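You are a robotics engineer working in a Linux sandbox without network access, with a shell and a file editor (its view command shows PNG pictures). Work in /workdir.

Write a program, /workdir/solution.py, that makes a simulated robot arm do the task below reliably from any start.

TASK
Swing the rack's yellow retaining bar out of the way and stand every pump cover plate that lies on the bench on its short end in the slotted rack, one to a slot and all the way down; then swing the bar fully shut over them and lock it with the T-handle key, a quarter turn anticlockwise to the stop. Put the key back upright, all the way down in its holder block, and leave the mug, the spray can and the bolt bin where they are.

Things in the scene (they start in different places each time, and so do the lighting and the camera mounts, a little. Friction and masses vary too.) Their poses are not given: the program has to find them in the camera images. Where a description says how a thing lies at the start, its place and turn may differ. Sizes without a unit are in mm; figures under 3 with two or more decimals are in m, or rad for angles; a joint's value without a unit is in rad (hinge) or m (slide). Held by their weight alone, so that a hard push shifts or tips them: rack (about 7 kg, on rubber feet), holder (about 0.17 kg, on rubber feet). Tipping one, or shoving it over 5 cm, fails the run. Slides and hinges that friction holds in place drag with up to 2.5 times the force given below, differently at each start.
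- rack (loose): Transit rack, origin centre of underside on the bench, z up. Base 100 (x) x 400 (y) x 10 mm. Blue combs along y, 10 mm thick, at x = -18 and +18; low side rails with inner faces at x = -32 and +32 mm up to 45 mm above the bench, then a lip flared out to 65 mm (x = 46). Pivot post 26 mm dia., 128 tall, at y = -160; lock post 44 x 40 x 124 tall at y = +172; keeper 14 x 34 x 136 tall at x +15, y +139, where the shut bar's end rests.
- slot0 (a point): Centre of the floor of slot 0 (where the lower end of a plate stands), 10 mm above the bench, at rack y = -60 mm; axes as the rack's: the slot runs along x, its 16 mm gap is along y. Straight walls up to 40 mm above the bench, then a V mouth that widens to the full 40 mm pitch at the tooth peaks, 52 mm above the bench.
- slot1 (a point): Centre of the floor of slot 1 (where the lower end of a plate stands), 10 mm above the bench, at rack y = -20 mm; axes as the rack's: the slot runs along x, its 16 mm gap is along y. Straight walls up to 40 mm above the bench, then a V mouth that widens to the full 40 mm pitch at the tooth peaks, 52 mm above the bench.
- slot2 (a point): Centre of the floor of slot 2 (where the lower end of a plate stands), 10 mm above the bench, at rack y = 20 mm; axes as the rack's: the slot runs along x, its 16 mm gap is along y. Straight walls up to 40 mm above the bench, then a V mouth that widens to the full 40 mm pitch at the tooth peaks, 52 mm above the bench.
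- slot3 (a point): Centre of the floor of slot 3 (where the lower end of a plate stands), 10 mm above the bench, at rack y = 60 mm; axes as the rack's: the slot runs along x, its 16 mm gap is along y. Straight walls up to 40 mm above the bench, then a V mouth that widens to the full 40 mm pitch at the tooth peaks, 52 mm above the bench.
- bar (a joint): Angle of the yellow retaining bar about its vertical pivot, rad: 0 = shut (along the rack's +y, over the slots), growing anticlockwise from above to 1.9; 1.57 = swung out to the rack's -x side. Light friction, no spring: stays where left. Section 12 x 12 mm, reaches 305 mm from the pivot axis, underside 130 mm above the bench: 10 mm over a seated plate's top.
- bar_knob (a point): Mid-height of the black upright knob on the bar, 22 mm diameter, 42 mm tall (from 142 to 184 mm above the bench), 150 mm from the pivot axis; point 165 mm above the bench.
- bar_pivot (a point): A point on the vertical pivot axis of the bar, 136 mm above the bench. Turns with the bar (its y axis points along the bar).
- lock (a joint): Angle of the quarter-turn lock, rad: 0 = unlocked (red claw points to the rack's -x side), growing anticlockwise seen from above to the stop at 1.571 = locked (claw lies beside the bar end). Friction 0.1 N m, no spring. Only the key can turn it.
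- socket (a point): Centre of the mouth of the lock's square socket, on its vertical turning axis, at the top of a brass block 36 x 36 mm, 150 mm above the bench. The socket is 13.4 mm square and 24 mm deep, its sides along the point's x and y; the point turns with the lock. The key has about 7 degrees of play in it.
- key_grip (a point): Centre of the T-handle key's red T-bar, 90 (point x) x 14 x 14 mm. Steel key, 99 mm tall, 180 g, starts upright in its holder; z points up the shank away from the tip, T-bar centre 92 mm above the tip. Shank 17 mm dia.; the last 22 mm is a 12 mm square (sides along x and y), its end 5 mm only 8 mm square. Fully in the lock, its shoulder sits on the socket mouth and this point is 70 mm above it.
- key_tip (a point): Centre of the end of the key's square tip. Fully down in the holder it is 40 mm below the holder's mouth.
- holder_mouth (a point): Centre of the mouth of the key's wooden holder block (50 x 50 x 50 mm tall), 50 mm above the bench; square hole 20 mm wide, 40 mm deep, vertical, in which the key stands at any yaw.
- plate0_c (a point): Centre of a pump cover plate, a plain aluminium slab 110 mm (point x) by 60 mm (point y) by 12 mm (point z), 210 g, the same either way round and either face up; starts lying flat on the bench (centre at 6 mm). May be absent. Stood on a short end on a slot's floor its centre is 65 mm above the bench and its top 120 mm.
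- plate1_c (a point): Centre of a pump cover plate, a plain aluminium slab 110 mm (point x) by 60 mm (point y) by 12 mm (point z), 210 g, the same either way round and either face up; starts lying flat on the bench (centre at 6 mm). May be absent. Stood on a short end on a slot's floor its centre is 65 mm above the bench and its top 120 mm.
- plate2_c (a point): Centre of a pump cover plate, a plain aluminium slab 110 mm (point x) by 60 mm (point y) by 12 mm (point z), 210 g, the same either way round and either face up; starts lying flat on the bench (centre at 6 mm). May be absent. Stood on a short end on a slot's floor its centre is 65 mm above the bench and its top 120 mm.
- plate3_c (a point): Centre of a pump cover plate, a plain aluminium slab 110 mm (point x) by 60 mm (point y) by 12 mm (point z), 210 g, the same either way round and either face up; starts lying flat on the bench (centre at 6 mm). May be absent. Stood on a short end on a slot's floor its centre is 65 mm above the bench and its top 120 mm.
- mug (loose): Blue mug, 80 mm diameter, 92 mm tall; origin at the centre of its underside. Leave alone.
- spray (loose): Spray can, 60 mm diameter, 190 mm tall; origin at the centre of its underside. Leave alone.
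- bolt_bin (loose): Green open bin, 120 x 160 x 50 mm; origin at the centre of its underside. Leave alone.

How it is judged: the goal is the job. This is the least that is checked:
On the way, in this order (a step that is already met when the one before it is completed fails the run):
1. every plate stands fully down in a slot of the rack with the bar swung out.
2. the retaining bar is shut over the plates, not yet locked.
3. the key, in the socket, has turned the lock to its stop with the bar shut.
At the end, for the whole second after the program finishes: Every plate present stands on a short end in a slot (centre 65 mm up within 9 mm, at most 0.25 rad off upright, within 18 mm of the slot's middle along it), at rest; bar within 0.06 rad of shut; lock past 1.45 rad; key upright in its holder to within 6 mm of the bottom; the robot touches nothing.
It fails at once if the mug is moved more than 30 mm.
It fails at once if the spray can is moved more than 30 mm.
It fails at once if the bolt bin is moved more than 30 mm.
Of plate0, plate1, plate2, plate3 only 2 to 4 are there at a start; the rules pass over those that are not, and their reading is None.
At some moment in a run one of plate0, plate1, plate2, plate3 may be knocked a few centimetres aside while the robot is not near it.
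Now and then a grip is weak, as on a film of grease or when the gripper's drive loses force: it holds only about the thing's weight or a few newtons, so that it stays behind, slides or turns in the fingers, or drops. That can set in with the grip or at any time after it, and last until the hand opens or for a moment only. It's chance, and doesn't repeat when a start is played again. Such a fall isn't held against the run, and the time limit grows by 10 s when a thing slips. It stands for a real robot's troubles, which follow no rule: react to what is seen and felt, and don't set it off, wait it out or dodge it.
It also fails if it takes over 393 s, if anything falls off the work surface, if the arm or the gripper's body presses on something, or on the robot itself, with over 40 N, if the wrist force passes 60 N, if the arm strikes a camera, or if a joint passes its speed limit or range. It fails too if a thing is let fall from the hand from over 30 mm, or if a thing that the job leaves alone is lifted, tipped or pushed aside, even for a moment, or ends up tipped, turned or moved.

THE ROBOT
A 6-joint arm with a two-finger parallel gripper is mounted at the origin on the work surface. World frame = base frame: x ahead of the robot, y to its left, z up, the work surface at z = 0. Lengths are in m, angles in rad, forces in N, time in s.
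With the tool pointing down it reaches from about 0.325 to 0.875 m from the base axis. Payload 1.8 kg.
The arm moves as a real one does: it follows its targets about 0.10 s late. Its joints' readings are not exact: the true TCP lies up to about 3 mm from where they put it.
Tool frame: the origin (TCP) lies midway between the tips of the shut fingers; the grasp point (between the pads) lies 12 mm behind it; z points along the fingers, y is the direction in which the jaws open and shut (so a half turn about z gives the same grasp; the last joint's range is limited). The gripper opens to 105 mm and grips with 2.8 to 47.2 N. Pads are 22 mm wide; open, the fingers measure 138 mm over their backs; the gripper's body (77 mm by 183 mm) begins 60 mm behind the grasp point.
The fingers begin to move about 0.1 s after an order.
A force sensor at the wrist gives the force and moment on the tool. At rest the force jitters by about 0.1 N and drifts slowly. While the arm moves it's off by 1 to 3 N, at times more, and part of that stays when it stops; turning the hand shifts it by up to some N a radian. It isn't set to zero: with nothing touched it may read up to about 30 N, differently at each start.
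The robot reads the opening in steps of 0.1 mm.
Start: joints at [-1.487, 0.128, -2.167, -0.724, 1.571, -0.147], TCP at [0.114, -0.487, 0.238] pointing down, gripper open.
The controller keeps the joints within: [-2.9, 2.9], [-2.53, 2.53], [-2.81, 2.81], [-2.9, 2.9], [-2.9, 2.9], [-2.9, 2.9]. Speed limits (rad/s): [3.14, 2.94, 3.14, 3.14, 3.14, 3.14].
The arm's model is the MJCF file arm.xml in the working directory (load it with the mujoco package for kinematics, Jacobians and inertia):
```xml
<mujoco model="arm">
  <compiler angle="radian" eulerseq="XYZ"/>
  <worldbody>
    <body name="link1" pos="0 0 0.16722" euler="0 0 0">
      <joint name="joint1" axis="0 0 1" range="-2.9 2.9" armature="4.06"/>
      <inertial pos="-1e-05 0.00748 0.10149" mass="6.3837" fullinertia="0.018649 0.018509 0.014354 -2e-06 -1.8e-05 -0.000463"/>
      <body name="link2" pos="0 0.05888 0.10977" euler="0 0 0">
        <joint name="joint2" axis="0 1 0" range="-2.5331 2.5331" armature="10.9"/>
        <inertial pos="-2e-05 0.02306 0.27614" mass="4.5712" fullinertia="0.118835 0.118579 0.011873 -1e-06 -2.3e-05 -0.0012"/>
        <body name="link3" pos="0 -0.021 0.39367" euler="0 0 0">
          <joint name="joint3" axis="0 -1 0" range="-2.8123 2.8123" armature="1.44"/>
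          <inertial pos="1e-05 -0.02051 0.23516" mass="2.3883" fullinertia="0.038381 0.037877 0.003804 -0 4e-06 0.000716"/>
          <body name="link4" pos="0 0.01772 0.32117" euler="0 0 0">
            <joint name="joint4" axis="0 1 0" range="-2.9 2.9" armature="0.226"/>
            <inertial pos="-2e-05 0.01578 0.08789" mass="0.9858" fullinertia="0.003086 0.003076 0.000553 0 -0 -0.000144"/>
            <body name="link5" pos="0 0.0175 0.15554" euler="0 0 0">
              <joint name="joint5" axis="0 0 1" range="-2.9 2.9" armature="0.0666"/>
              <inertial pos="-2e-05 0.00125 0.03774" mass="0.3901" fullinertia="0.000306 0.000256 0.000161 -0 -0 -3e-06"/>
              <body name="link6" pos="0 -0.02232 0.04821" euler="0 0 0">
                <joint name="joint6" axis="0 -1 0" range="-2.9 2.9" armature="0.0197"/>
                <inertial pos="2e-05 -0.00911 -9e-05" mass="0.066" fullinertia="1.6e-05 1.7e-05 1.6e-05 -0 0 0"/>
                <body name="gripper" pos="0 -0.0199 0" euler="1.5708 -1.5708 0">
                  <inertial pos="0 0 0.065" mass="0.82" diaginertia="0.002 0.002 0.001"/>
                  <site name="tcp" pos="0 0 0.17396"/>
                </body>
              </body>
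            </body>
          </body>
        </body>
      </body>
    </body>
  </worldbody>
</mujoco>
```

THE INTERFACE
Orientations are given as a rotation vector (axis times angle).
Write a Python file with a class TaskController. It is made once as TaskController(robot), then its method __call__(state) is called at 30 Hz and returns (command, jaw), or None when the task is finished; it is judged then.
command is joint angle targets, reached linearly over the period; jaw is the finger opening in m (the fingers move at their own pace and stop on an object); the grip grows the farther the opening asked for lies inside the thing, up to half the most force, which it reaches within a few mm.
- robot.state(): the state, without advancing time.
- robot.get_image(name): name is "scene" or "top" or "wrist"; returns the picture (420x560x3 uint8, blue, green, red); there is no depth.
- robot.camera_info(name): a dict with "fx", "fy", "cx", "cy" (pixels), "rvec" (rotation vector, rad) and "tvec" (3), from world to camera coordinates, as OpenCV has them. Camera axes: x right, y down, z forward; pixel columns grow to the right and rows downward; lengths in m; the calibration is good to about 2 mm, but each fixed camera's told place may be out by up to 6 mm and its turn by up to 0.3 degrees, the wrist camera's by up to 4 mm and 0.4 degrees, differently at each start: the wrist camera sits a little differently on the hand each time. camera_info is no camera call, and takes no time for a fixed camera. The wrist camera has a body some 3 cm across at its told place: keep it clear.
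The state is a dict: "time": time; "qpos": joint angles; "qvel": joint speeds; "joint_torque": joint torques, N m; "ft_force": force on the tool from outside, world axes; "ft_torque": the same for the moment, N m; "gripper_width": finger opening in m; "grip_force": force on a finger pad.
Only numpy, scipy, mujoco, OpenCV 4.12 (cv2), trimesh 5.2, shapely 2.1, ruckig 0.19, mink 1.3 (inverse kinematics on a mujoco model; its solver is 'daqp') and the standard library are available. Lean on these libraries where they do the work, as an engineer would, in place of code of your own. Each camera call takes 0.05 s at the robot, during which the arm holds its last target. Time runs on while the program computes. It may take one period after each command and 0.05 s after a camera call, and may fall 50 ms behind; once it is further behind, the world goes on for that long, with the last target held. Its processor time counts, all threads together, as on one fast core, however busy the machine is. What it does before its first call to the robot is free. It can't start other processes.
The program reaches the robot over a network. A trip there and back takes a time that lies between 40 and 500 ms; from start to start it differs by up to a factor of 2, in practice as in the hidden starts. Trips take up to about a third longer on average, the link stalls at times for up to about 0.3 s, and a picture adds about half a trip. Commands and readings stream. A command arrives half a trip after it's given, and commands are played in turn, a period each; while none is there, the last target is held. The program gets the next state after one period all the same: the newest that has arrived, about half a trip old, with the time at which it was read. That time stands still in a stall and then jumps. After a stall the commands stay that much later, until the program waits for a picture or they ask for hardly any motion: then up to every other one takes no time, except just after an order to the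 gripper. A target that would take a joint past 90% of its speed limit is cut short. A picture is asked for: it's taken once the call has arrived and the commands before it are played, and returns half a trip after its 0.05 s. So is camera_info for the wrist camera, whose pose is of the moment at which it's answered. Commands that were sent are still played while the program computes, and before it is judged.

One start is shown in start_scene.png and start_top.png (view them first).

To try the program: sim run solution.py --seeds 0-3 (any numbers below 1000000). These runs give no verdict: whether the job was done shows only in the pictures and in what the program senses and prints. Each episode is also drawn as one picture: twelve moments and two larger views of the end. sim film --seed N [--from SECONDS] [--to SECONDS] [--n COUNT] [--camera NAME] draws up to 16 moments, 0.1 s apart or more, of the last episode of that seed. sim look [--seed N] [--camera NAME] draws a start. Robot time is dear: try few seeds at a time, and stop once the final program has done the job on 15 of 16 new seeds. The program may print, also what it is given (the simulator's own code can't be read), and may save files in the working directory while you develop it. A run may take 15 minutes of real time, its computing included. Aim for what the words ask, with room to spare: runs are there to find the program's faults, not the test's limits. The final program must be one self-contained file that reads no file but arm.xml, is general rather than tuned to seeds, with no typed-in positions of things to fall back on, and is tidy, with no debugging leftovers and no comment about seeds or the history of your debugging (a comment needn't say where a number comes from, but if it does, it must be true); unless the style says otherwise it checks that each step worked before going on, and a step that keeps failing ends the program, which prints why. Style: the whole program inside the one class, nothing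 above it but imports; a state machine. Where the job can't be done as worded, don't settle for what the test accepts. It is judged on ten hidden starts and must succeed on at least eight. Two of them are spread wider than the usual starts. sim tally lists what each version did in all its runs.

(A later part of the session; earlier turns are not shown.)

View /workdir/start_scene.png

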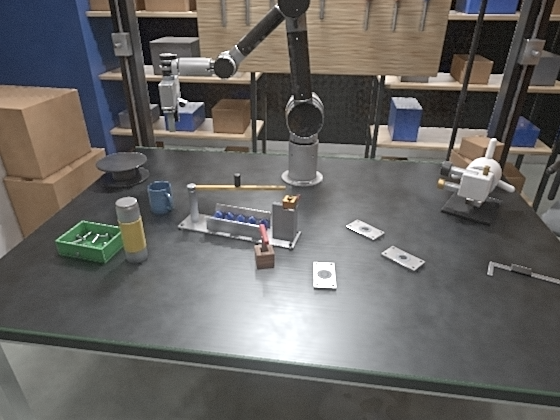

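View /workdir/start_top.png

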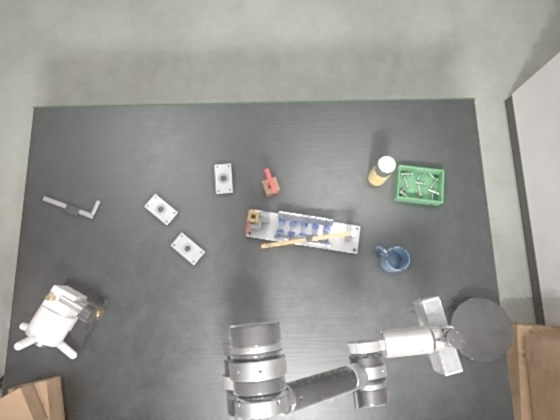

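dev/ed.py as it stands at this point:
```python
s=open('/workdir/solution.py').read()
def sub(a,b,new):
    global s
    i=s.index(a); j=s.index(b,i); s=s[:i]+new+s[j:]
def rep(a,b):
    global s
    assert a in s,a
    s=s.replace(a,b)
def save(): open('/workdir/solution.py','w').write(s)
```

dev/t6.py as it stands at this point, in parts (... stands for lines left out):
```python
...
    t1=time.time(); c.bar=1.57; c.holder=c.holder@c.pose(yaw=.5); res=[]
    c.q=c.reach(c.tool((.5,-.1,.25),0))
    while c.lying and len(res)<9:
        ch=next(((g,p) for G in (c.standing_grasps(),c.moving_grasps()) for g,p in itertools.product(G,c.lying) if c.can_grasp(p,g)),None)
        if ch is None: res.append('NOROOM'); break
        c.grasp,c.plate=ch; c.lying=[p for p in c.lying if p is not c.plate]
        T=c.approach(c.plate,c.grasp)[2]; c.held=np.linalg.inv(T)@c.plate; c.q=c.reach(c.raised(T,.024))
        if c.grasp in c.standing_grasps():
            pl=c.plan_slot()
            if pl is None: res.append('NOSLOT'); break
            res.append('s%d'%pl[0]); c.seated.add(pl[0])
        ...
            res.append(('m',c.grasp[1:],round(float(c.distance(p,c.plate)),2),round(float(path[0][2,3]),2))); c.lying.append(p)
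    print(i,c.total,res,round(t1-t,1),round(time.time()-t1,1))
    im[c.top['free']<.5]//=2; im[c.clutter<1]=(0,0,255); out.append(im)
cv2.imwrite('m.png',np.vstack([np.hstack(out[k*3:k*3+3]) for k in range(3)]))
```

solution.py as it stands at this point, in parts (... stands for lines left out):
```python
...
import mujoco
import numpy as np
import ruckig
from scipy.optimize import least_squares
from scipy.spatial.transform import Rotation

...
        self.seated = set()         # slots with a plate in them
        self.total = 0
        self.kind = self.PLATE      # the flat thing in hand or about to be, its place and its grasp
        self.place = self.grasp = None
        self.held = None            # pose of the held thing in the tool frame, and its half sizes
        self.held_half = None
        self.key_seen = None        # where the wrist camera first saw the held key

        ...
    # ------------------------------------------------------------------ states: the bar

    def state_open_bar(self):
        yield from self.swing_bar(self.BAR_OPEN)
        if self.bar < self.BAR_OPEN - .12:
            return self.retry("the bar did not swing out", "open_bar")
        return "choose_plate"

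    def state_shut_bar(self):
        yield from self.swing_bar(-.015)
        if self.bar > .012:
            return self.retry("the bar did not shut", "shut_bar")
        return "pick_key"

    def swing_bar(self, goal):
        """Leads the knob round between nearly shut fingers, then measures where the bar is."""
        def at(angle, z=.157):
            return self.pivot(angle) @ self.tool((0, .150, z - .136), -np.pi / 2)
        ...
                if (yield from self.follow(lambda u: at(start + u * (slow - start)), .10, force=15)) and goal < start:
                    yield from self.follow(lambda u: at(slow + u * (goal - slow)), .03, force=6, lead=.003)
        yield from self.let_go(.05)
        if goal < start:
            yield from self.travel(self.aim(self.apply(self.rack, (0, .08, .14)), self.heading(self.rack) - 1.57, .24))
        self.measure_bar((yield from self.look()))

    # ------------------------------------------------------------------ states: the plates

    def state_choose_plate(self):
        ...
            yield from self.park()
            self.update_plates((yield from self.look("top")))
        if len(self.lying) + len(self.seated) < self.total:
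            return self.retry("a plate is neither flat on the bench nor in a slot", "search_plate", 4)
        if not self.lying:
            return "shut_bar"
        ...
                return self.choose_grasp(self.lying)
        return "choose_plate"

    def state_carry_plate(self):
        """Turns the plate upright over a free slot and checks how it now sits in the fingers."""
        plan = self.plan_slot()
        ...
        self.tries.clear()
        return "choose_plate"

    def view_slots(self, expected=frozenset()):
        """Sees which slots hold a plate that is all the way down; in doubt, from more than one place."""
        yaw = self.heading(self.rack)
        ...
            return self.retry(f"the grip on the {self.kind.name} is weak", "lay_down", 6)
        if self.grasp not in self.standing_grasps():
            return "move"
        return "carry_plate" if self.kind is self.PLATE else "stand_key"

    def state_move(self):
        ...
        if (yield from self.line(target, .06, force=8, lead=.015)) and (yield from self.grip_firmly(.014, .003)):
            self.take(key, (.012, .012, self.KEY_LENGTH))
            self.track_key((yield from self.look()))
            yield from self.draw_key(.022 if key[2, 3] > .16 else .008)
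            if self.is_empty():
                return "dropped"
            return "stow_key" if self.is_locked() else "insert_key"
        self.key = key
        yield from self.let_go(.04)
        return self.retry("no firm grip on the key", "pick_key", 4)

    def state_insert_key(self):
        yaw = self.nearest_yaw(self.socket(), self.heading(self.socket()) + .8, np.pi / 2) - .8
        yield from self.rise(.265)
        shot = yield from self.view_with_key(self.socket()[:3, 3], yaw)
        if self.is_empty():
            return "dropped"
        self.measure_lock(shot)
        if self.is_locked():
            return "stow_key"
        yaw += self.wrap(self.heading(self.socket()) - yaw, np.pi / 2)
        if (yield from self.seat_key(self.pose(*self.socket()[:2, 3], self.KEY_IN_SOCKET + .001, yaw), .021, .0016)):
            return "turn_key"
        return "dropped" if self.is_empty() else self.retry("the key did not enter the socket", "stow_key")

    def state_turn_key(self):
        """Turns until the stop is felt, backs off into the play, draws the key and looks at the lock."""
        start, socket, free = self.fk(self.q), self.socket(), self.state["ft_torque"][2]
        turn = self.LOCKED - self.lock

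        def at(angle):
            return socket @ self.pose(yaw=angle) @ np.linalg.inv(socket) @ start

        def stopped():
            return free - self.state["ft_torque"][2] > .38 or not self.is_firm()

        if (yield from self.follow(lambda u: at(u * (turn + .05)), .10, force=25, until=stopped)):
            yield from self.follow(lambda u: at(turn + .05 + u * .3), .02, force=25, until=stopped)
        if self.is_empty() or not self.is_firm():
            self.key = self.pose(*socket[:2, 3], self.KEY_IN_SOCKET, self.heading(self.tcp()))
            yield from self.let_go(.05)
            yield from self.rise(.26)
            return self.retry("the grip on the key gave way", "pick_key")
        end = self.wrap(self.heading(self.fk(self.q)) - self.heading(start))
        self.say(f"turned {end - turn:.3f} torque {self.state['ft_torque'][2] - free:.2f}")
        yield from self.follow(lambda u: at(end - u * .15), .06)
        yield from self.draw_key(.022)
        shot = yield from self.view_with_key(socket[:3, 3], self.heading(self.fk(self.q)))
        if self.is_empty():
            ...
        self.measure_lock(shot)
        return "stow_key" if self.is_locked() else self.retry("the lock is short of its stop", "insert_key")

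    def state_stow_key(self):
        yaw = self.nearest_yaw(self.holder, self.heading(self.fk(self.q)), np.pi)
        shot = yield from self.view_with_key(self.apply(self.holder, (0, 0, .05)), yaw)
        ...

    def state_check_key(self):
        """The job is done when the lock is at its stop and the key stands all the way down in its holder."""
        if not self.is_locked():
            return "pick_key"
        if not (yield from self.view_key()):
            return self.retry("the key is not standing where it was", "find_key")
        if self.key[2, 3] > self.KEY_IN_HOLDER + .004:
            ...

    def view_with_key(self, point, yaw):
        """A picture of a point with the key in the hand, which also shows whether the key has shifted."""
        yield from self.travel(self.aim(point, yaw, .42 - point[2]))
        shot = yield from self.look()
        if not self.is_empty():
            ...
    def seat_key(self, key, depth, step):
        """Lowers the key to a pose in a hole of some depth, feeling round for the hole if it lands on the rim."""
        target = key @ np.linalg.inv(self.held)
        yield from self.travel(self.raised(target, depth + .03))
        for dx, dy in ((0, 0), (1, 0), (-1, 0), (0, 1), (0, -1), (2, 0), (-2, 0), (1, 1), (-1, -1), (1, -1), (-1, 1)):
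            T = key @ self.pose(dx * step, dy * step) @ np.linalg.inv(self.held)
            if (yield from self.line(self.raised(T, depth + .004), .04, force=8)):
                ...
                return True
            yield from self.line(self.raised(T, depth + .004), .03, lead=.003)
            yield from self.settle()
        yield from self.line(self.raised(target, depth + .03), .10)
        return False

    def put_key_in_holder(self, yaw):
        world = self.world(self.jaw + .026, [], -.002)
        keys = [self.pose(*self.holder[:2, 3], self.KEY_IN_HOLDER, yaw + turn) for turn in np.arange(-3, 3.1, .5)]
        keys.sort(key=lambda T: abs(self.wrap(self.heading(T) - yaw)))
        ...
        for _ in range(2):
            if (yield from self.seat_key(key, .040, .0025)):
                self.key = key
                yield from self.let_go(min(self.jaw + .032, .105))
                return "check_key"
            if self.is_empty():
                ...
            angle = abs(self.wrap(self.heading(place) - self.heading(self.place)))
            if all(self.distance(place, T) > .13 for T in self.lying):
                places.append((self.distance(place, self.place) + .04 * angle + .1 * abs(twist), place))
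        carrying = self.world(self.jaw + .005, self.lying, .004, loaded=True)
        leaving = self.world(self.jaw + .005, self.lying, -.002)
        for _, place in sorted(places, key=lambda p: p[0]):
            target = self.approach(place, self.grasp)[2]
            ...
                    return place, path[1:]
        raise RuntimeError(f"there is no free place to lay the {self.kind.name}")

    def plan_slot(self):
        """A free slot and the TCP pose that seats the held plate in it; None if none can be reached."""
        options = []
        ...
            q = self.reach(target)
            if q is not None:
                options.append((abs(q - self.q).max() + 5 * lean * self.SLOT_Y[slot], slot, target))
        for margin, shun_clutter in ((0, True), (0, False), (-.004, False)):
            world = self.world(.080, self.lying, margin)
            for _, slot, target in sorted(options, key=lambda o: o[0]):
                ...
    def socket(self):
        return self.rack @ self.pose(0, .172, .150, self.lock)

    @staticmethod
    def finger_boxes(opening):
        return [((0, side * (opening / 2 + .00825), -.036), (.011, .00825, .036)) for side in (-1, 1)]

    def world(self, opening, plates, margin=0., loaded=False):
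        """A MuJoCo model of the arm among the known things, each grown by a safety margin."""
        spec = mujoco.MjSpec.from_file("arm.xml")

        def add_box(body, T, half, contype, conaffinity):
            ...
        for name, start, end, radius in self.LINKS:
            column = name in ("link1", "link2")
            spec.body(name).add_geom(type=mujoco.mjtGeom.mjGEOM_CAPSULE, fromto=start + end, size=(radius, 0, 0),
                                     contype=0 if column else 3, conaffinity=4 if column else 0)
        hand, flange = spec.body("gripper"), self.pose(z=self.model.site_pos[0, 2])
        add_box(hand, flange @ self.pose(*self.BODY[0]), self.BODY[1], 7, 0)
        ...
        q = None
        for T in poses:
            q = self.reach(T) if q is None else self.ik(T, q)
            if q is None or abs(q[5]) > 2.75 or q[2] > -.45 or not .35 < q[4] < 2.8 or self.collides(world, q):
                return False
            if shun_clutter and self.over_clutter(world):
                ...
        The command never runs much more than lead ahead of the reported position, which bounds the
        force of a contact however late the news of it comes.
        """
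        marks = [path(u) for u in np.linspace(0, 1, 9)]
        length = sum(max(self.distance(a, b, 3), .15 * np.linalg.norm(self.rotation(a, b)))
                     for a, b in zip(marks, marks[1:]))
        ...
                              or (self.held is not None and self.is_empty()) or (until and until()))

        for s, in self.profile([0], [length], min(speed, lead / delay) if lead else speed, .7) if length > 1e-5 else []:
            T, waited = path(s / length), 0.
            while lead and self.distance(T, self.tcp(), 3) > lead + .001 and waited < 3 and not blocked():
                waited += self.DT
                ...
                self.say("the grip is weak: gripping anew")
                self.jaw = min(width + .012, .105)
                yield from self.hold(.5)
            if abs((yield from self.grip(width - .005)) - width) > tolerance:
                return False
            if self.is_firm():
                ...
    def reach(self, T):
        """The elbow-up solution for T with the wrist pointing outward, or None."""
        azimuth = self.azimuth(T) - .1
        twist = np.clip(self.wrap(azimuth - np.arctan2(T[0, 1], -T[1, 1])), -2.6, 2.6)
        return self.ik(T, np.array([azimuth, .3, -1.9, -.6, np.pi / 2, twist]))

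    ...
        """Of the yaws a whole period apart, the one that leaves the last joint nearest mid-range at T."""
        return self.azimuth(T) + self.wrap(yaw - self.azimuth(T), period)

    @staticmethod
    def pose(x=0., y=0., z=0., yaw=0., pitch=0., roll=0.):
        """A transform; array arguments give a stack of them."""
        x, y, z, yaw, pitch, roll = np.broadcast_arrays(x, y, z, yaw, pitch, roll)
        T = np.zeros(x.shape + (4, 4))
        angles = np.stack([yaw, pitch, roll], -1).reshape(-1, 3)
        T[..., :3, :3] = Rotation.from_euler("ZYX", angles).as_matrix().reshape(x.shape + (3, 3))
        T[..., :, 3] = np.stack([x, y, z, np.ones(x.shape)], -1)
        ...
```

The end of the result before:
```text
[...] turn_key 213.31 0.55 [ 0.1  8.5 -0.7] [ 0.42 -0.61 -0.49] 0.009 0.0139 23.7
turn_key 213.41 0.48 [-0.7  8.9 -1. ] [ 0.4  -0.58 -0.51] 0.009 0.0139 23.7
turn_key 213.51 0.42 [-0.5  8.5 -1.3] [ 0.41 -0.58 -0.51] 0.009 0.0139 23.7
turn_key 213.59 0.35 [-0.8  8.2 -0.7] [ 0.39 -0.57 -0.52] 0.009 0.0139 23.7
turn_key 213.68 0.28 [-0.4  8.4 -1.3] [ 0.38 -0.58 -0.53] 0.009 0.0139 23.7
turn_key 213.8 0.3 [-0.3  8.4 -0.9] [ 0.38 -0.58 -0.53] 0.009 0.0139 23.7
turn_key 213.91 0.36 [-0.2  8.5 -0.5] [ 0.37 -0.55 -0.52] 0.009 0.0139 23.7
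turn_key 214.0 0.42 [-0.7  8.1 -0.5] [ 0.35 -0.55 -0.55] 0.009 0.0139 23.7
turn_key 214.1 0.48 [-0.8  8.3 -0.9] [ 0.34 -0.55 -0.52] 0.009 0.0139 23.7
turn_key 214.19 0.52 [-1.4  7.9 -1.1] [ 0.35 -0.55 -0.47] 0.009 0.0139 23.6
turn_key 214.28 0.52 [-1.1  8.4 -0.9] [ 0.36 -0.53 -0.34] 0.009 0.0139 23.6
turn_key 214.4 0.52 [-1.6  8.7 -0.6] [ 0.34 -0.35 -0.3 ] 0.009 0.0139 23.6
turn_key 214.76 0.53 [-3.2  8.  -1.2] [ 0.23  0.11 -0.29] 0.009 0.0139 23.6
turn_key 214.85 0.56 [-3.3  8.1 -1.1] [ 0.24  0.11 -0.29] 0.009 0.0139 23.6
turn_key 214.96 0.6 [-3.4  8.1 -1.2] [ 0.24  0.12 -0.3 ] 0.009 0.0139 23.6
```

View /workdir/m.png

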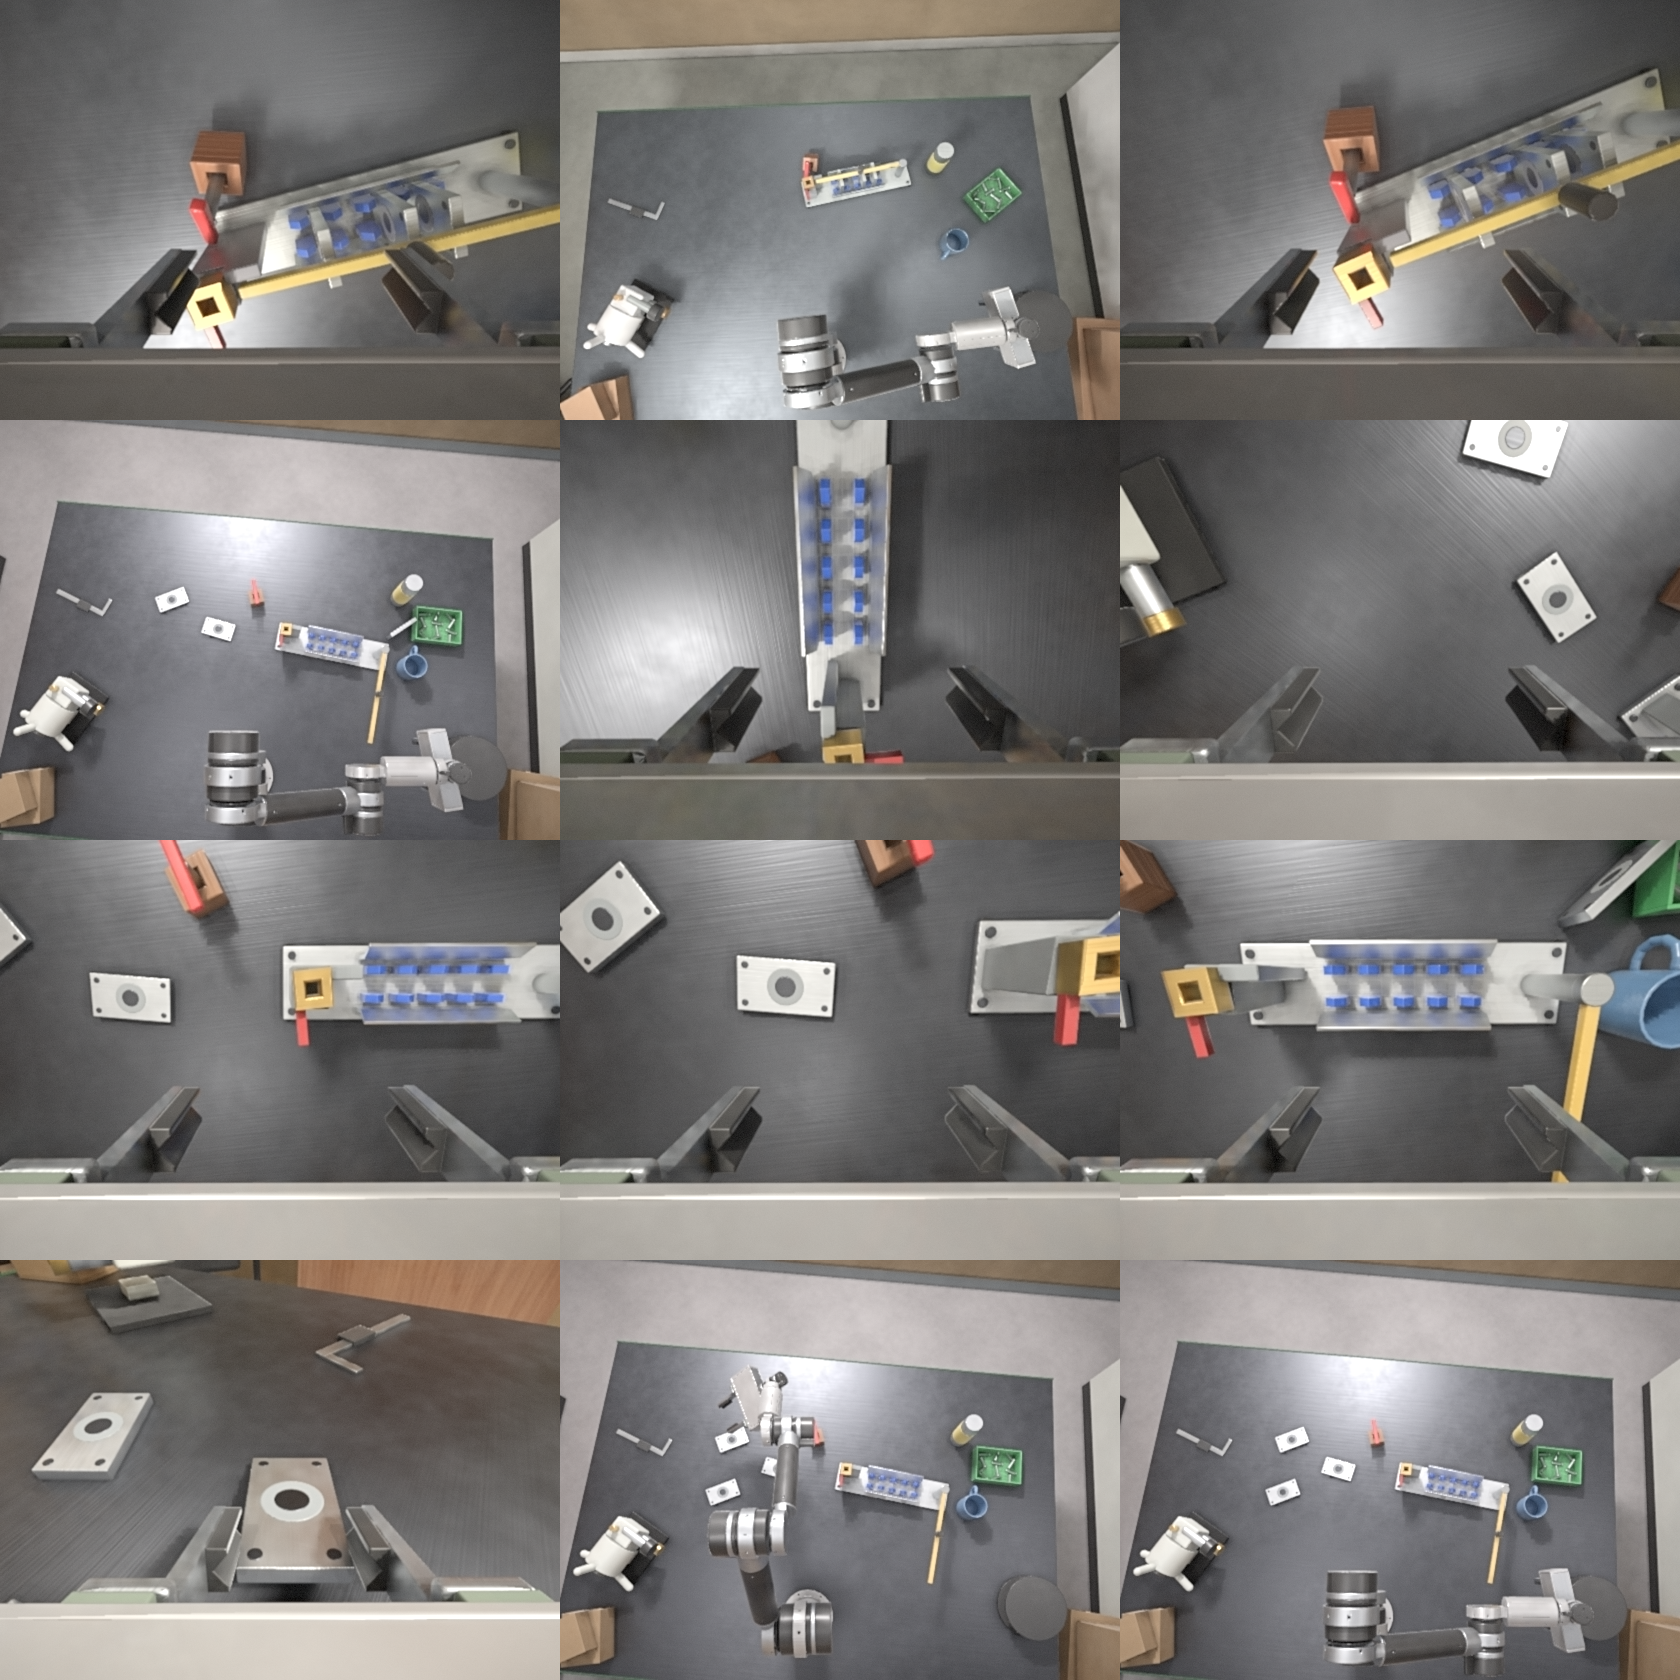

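```bash
cd /workdir; python - <<'E'
import sys; sys.path.insert(0,'dev')
from ed import *
sub("    def state_carry_plate","    def view_slots",'''    def state_stand_plate(self):
        """Turns the plate upright just above the place where it lay."""
        here = self.fk(self.q)
        yaw, tilt = self.attitude(here)
        world = self.world(self.jaw + .008, self.lying, -.002, loaded=True)

        def at(u):
            height = here[2, 3] + (top - here[2, 3]) * np.sin(u * np.pi / 2)
            return self.tool((*here[:2, 3], height), yaw, tilt - u * np.pi / 2)

        for top in (.14, .18, .23):
            if self.is_clear(world, [at(u) for u in np.linspace(0, 1, 12)]):
                yield from self.follow(at, .18)
                break
        else:
            yield from self.rise()
        slip = yield from self.check_held()
        if slip is None:
            return "dropped"
        return self.retry("the plate slipped while being stood up", "carry_plate", 6) if slip > .008 else "carry_plate"

    def state_carry_plate(self):
        """Carries the plate low and clear of other things to just above a free slot."""
        plan = self.plan_slot()
        if plan is None:
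            return self.retry("no slot can be reached with this grip", "lay_down")
        self.slot, target = plan
        route = self.plan_route(self.raised(target, self.HOVER))
        if route is None:
            yield from self.rise()
            yield from self.travel(self.raised(target, .125), .8)
            arrived = True
        else:
            arrived = yield from self.follow(route, .22, force=12)
        slip = yield from self.check_held()
        if slip is None:
            return "dropped"
        if slip > .008 or not arrived:
            yield from self.rise()
            return self.retry("the plate slipped or touched something on the way", "carry_plate", 4)
        return "insert_plate"

    def state_insert_plate(self):
        target = self.seat(self.slot, np.sign(self.rack[:2, 1] @ self.fk(self.q)[:2, 0]))
        for height, speed, force, lead in ((.060, .06, 8, None), (.030, .04, 12, .010), (0, .03, 10, .004)):
            if not (yield from self.line(self.raised(target, height), speed, force=force, lead=lead)):
                break
        if not self.is_empty() and self.tcp()[2, 3] > target[2, 3] + .022:
            yield from self.line(self.raised(target, self.HOVER), .06)
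            if (yield from self.check_held()) is None:
                return "dropped"
            return self.retry("the plate jammed above the slot's floor", "insert_plate", 4)
        yield from self.let_go(.080)
        yield from self.view_slots({self.slot})
        if self.slot not in self.seated:
            return self.retry("the plate is not seen standing in its slot", "choose_plate")
        self.tries.clear()
        return "choose_plate"

''')
rep('''return "carry_plate" if self.kind is self.PLATE else "stand_key"''','''return "stand_plate" if self.kind is self.PLATE else "stand_key"''')
rep("    SLOT_Y =","    HOVER = .080                # above its seat, a plate clears the rack's lips\n    SLOT_Y =")
rep("self.place = self.grasp = None\n","self.place = self.grasp = None\n        self.slot = None\n")
sub("    def plan_slot","        for margin, shun_clutter",'''    def seat(self, slot, lean):
        """The TCP pose that stands the held plate in a slot, the camera facing the rack's +y or -y end."""
        plate = self.rack @ self.pose(0, self.SLOT_Y[slot], .066, lean * np.pi / 2, np.pi / 2)
        return plate @ self.pose(yaw=0 if self.grasp[0] > 0 else np.pi) @ np.linalg.inv(self.held)

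    def plan_route(self, goal):
        """A low path that enters the rack from one side, as far as can be from what a falling plate would hit."""
        here = self.fk(self.q)
        (yaw0, tilt0), (yaw1, tilt1) = self.attitude(here), self.attitude(goal)
        twist0, twist1 = self.wrap(yaw0 - self.azimuth(here)), self.wrap(yaw1 - self.azimuth(goal))
        hazards = [(self.holder[:2, 3], 5)] + [(T[:2, 3], 1) for T in self.lying]
        hazards += [(self.apply(self.rack, (0, y, 0))[:2], 1) for y in (-.16, -.08, 0, .08, .16)]
        routes, u = [], np.linspace(0, 1, 30)
        for gate, bearing, size in itertools.product((-.12, -.2, -.3, .2), np.arange(8) * np.pi / 4, (.12, .25)):
            via = here[:2, 3] + size * np.array([np.cos(bearing), np.sin(bearing)])
            curve = BPoly(np.array([here[:2, 3], via, goal[:2, 3] + gate * self.rack[:2, 0], goal[:2, 3]])[:, None], (0, 1))
            points = curve(u)
            steps = np.linalg.norm(np.diff(points, axis=0), axis=1)
            risk = sum(weight * np.exp(-((points[1:] - p) ** 2).sum(1) / .12 ** 2) for p, weight in hazards)
            routes.append((steps @ (risk + .7), curve))

        def at(u):
            (x, y), done = curve(u), np.sin(min(u / .8, 1) * np.pi / 2) ** 2
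            z = here[2, 3] + (goal[2, 3] - here[2, 3]) * done
            return self.tool((x, y, z), np.arctan2(y, x) + twist0 + (twist1 - twist0) * done, tilt0 + (tilt1 - tilt0) * done)

        world = self.world(self.jaw + .008, self.lying, .006, loaded=True)
        for _, curve in sorted(routes, key=lambda r: r[0]):
            if self.is_clear(world, (at(u) for u in np.linspace(0, 1, 50))):
                return at
        return None

    def plan_slot(self):
        """A free slot and the TCP pose that seats the held plate in it; None if none can be reached."""
        options = []
        for slot, lean in itertools.product(set(range(len(self.SLOT_Y))) - self.seated, (1, -1)):
            target = self.seat(slot, lean)
            q = self.reach(target)
            if q is not None:
                options.append((abs(q - self.q).max() + 5 * lean * self.SLOT_Y[slot], slot, target))
''')
rep("from scipy.optimize","from scipy.interpolate import BPoly\nfrom scipy.optimize")
rep('''    @staticmethod
    def azimuth(T):''','''    @staticmethod
    def attitude(T):
        """The yaw and tilt of a TCP pose whose jaws open level."""
        return np.arctan2(T[0, 1], -T[1, 1]), np.arctan2(T[2, 0], -T[2, 2])

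    @staticmethod
    def azimuth(T):''')
rep("self.wrap(azimuth - np.arctan2(T[0, 1], -T[1, 1]))","self.wrap(azimuth - self.attitude(T)[0])")
rep("q[2] > -.45 or","not -2.68 < q[2] < -.45 or")
rep("contype=0 if column else 3,","contype=0 if column else 3 if name == \"link3\" else 7,")
sub("        marks = [path(u)","        delay =",'''        marks = np.linspace(0, 1, 25)
        poses = [path(u) for u in marks]
        travelled = np.cumsum([0] + [max(self.distance(a, b, 3), .15 * np.linalg.norm(self.rotation(a, b)))
                                     for a, b in zip(poses, poses[1:])])
        length = travelled[-1]
''')
rep("path(s / length), 0.","path(np.interp(s, travelled, marks)), 0.")
rep("self.grip(width - .005)","self.grip(width - .008)")
rep("self.world(self.jaw + .005, self.lying, .004","self.world(self.jaw + .008, self.lying, .004")
rep("self.world(self.jaw + .005, self.lying, -.002","self.world(self.jaw + .008, self.lying, -.002")
rep('"search_plate", 4)','"search_plate", 3)')
# bar and lock are checked in one picture
rep('''        yield from self.swing_bar(self.BAR_OPEN)
''','''        yield from self.swing_bar(self.BAR_OPEN)
        self.measure_bar((yield from self.look()))
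''')
rep('''        yield from self.swing_bar(-.015)
''','''        yield from self.swing_bar(-.015)
        yield from self.view_lock(self.heading(self.rack) - 1.57)
''')
sub("        if goal < start:\n            yield from self.travel","    # ------------------------------------------------------------------ states: the plates",'''
    def view_lock(self, yaw):
        yield from self.travel(self.aim(self.socket()[:3, 3], yaw, .24))
        shot = yield from self.look()
        self.measure_lock(shot)
        self.measure_bar(shot)

''')
rep("Leads the knob round between nearly shut fingers, then measures where the bar is.","Leads the knob round between nearly shut fingers.")
rep('''            yield from self.draw_key(.022 if key[2, 3] > .16 else .008)
            if self.is_empty():
                return "dropped"
''','''            in_socket = self.distance(key, self.socket()) < .03
            yield from self.draw_key(.022 if in_socket else .008)
            if in_socket:
                self.measure_lock((yield from self.view_with_key(self.socket()[:3, 3], self.heading(key))))
            if self.is_empty():
                return "dropped"
''')
sub("    def state_insert_key","    def state_stow_key",'''    def state_insert_key(self):
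        socket = self.socket()
        yaw = self.nearest_yaw(socket, self.heading(socket) + .8, np.pi / 2) - .8
        key = self.pose(*socket[:2, 3], self.KEY_IN_SOCKET + .001, yaw)
        yield from self.rise(.26)
        if self.is_empty():
            return "dropped"
        if (yield from self.seat_key(key, .021, .0016)):
            return "turn_key"
        return "dropped" if self.is_empty() else self.retry("the key did not enter the socket", "stow_key")

    def state_turn_key(self):
        """Turns through the play and against the stop, backs off into the play and draws the key."""
        start, socket, free = self.fk(self.q), self.socket(), self.state["ft_torque"][2]
        turn = self.LOCKED - self.lock

        def at(angle):
            return socket @ self.pose(yaw=angle) @ np.linalg.inv(socket) @ start

        def stopped():
            return free - self.state["ft_torque"][2] > .6 or not self.is_firm()

        if (yield from self.follow(lambda u: at(u * (turn + .1)), .10, force=25, until=stopped)):
            yield from self.follow(lambda u: at(turn + .1 + u * .25), .02, force=25, until=stopped)
        if self.is_empty() or not self.is_firm():
            self.key = self.pose(*socket[:2, 3], self.KEY_IN_SOCKET, self.heading(self.tcp()))
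            yield from self.let_go(.05)
            yield from self.rise(.26)
            return self.retry("the grip on the key gave way", "pick_key")
        end = self.wrap(self.heading(self.fk(self.q)) - self.heading(start))
        self.say(f"turned {end - turn:.3f} torque {self.state['ft_torque'][2] - free:.2f}")
        yield from self.follow(lambda u: at(end + u * (min(turn + .1, end - .1) - end)), .06)
        yield from self.draw_key(.022)
        return "dropped" if self.is_empty() else "stow_key"

''')
rep('''        if not self.is_locked():
            return "pick_key"
        if not (yield''','''        yield from self.view_lock(self.heading(self.rack) + np.copysign(1.57, self.heading(self.fk(self.q))))
        if self.bar > .03:
            raise RuntimeError("the bar has come open")
        if not self.is_locked():
            return self.retry("the lock is not at its stop", "pick_key", 4)
        if not (yield''')
rep("self.aim(point, yaw, .42 - point[2]))","self.aim(point, yaw, .42 - point[2]), .8)")
rep('''        yield from self.travel(self.raised(target, depth + .03))
''','''        yield from self.travel(self.raised(target, depth + .02), .8)
        shot = yield from self.look()
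        if self.is_empty():
            return False
        if self.key_seen is not None:
            self.track_key(shot)
''')
rep("self.raised(target, depth + .03), .10)","self.raised(target, depth + .02), .10)")
rep("self.world(self.jaw + .026, [], -.002)","self.world(min(self.jaw + .034, .105), [], -.002)")
rep("self.let_go(min(self.jaw + .032, .105))","self.let_go(min(self.jaw + .034, .105))")
save()
t=open('dev/t6.py').read()
t=t.replace("c.grasp,c.plate=ch","c.grasp,c.place=ch").replace("c.plate","c.place").replace("c.held=np","c.jaw=.052; c.held_half=c.PLATE.half; c.held=np")
t=t.replace("""        ch=next(((g,p) for G in (c.standing_grasps(),c.moving_grasps()) for g,p in itertools.product(G,c.lying) if c.can_grasp(p,g)),None)
""","""        try: c.choose_grasp(sorted(c.lying,key=lambda T:c.distance(T,c.rack))); ch=c.grasp,c.place
        except RuntimeError: ch=None
""")
t=t.replace("            pl=c.plan_slot()","""            c.check_held=lambda: iter(()); c.state=dict(c.state); 
            for _ in c.state_stand_plate(): pass
            z=c.fk(c.q)[2,3]; pl=c.plan_slot()
            if pl:
                ro=c.plan_route(c.raised(pl[1],c.HOVER))
                if ro is None: res.append('NOROUTE')
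                else:
                    for u in np.linspace(0,1,60):
                        p=ro(u)[:3,3]*[1,1,0]; cv2.circle(im,c.project(c.top,p,c.view(c.top)).astype(int),1,(0,255,255),-1)
                    qs=np.array([c.q for _ in c.follow(ro,.22)]); res.append((round(float(z),2),round(len(qs)/30,1),round(float(abs(np.diff(qs,axis=0)).max()*30),1)))""")
t=t.replace("<9","<19").replace("out[k*3:k*3+3]) for k in range(3)","[o[100:330,60:460] for o in out[k*4:k*4+4]]) for k in range(7)")
open('dev/t6.py','w').write(t)
E
OMP_NUM_THREADS=1 timeout 900 python -u dev/t6.py | sed "s/('m', (0, 0), [0-9.]*, 0.03)/m/g"
```

View /workdir/m.png

```text
1 4 [(0.14, 2.2, 0.8), 's3', m, (0.14, 3.6, 0.7), 's0', m, (0.14, 3.3, 0.7), 's1', m, (0.14, 3.4, 0.7), 's2'] 0.7 0.6
2 3 [m, (0.14, 3.3, 0.7), 's0', m, (0.14, 3.0, 0.7), 's1', m, (0.14, 3.3, 0.7), 's2'] 0.8 0.6
3 4 [(0.14, 3.6, 0.6), 's0', (0.14, 3.9, 0.9), 's1', m, (0.14, 3.1, 0.6), 's3', ('m', (0.04, 0.7), 0.12, 0.13), (0.14, 3.6, 0.7), 's2'] 0.6 0.9
4 4 [(0.14, 2.9, 0.6), 's3', m, (0.14, 3.8, 1.0), 's0', m, (0.14, 3.3, 0.7), 's1', m, 'NOROUTE', 's2'] 0.5 1.5
5 3 [m, (0.14, 3.0, 0.6), 's0', m, (0.14, 2.5, 0.7), 's3', m, (0.14, 3.3, 0.7), 's1'] 0.7 0.8
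6 2 [m, (0.14, 2.8, 0.6), 's3', m, (0.14, 3.1, 0.5), 's0'] 0.8 0.7
7 3 [m, (0.14, 3.1, 0.6), 's3', m, (0.14, 3.4, 0.7), 's2', m, (0.14, 4.0, 0.4), 's0'] 0.6 1.0
8 3 [(0.14, 3.5, 0.7), 's1', (0.14, 2.8, 1.1), 's3', m, 'NOROUTE', 's2'] 0.5 0.9
9 3 [(0.14, 4.3, 0.9), 's0', (0.14, 2.1, 0.7), 's3', m, (0.14, 3.2, 0.7), 's2'] 0.6 0.4
10 2 [m, 'NOROUTE', 's0', m, 'NOROUTE', 's1'] 0.6 1.1
11 4 [m, (0.14, 2.1, 0.7), 's3', m, (0.14, 3.1, 0.7), 's0', m, (0.14, 3.2, 0.7), 's1', ('m', (0.04, 0), 0.06, 0.13), (0.14, 1.8, 0.6), 's2'] 0.7 0.8
12 4 ['NOROUTE', 's0', m, (0.14, 2.7, 0.8), 's3', m, (0.14, 3.2, 0.7), 's1', ('m', (0.04, 0), 0.05, 0.03), (0.14, 2.4, 0.7), 's2'] 0.7 1.1
15 2 [m, (0.18, 3.0, 0.8), 's0', m, (0.14, 3.2, 0.7), 's1'] 0.7 0.4
16 2 [(0.14, 3.8, 0.7), 's0', m, (0.14, 2.9, 0.7), 's3'] 0.7 0.3
17 4 [m, (0.14, 2.5, 0.7), 's3', m, (0.14, 2.8, 0.7), 's2', m, (0.14, 3.4, 0.7), 's0', m, (0.14, 3.6, 0.7), 's1'] 0.6 0.9
18 2 [m, (0.14, 3.0, 0.8), 's3', m, (0.14, 3.7, 0.8), 's0'] 0.5 0.3
19 4 ['NOROUTE', 's0', m, (0.14, 2.5, 0.7), 's3', m, 'NOROUTE', 's1', m, (0.14, 3.6, 0.8), 's2'] 0.5 1.5
20 4 [(0.14, 3.5, 0.9), 's0', (0.14, 2.6, 1.2), 's3', (0.14, 3.5, 0.8), 's2', m, 'NOROUTE', 's1'] 0.6 0.8
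21 3 [('m', (0, 0), 0.29, 0.22), (0.14, 1.7, 0.9), 's3', m, (0.14, 2.4, 0.6), 's2', m, (0.14, 3.1, 0.6), 's0'] 0.7 1.0
22 3 ['NOROUTE', 's0', (0.14, 3.0, 0.6), 's3', m, (0.14, 3.1, 0.7), 's2'] 0.5 0.7
23 2 [('m', (0, 0), 0.02, 0.13), (0.14, 2.8, 0.7), 's3', m, (0.14, 3.8, 0.7), 's0'] 0.8 0.4
24 2 [(0.14, 3.6, 0.7), 's2', m, (0.14, 2.7, 0.7), 's3'] 0.5 0.3
25 3 [m, (0.14, 2.6, 0.6), 's3', m, (0.14, 3.3, 0.7), 's2', m, 'NOROUTE', 's1'] 0.7 0.8
26 4 [(0.14, 2.5, 0.8), 's3', (0.14, 3.0, 0.9), 's2', ('m', (0, 0), 0.08, 0.13), (0.14, 3.5, 0.8), 's1', m, (0.14, 3.8, 0.8), 's0'] 0.5 0.8
27 3 [m, (0.14, 2.7, 0.7), 's3', m, (0.14, 3.1, 0.7), 's0', m, (0.14, 3.5, 0.7), 's1'] 0.7 0.7
28 4 [(0.14, 3.4, 0.5), 's1', (0.14, 3.4, 0.5), 's2', m, (0.14, 2.9, 0.6), 's3', m, (0.14, 3.4, 0.5), 's0'] 0.4 1.4
29 2 [(0.14, 3.6, 0.6), 's0', m, (0.14, 2.8, 0.6), 's3'] 0.7 0.6
30 4 [(0.14, 3.7, 0.5), 's0', m, (0.14, 2.3, 0.6), 's3', m, (0.14, 3.0, 0.5), 's1', m, (0.14, 2.9, 0.6), 's2'] 0.7 1.9
31 4 [m, (0.14, 1.8, 0.6), 's3', m, (0.14, 3.1, 0.6), 's0', m, (0.14, 3.0, 0.6), 's1', m, (0.14, 2.9, 0.9), 's2'] 0.5 0.9
32 2 [m, (0.14, 2.7, 0.7), 's1', m, (0.14, 3.1, 0.7), 's0'] 0.6 0.7
33 2 [m, (0.14, 2.5, 0.5), 's3', m, (0.14, 3.3, 2.2), 's0'] 0.5 0.6
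34 4 [m, (0.14, 2.2, 0.7), 's3', m, (0.14, 2.9, 0.7), 's2', m, (0.14, 3.7, 2.1), 's0', m, (0.14, 3.6, 0.7), 's1'] 0.8 1.0
35 2 [('m', (0, 0), 0.15, 0.13), (0.14, 2.5, 0.7), 's3', m, (0.14, 3.1, 0.6), 's0'] 0.5 0.5
36 3 [m, (0.14, 2.1, 0.6), 's3', m, (0.14, 3.0, 0.7), 's0', m, (0.14, 3.2, 0.7), 's1'] 0.7 0.6
37 2 [(0.14, 1.9, 0.7), 's3', m, (0.14, 2.8, 0.6), 's0'] 0.5 0.5
38 2 [m, (0.14, 3.6, 0.7), 's0', m, (0.14, 3.0, 0.7), 's1'] 0.5 0.5
39 2 [m, (0.14, 2.2, 0.6), 's3', m, (0.14, 3.5, 0.7), 's0'] 0.6 0.6
40 2 [m, (0.14, 2.6, 0.7), 's3', m, (0.14, 3.4, 0.7), 's0'] 0.7 0.4
41 2 [(0.14, 3.9, 0.7), 's0', (0.14, 2.8, 0.6), 's3'] 0.6 0.3
42 3 [m, (0.14, 3.2, 0.7), 's1', m, (0.14, 3.6, 0.7), 's2', ('m', (-0.04, -0.35), 0.14, 0.13), (0.14, 2.8, 0.7), 's3'] 0.5 0.9
43 2 [('m', (0, 0), 0.17, 0.22), (0.14, 1.7, 1.1), 's3', m, (0.14, 3.2, 0.7), 's0'] 0.6 0.9
44 2 [('m', (0, 0), 0.34, 0.13), (0.14, 2.3, 0.6), 's3', m, (0.14, 3.3, 0.6), 's2'] 0.7 0.4
45 4 [m, (0.14, 3.3, 0.7), 's3', m, (0.14, 3.7, 0.7), 's2', m, (0.14, 4.0, 0.7), 's0', m, (0.14, 3.4, 2.1), 's1'] 0.5 1.5
46 3 [m, 'NOROUTE', 's0', m, 'NOROUTE', 's1', m, (0.14, 2.7, 0.6), 's3'] 0.7 1.3
47 4 [m, (0.14, 2.9, 0.7), 's3', m, (0.14, 3.1, 0.5), 's0', m, (0.14, 3.4, 0.6), 's1', m, 'NOROUTE', 's2'] 0.7 1.6
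48 2 [(0.14, 3.5, 0.7), 's0', m, (0.14, 2.5, 0.7), 's3'] 0.4 0.3
49 4 [m, (0.14, 2.4, 0.7), 's3', m, (0.14, 2.9, 0.7), 's2', m, (0.14, 3.3, 0.7), 's0', m, (0.14, 3.6, 0.7), 's1'] 0.7 0.8
50 4 [m, (0.14, 2.7, 0.8), 's0', m, (0.14, 2.7, 0.8), 's1', m, (0.14, 3.3, 0.8), 's2', ('m', (-0.04, 0), 0.14, 0.13), (0.14, 3.3, 0.8), 's3'] 0.5 0.9
```

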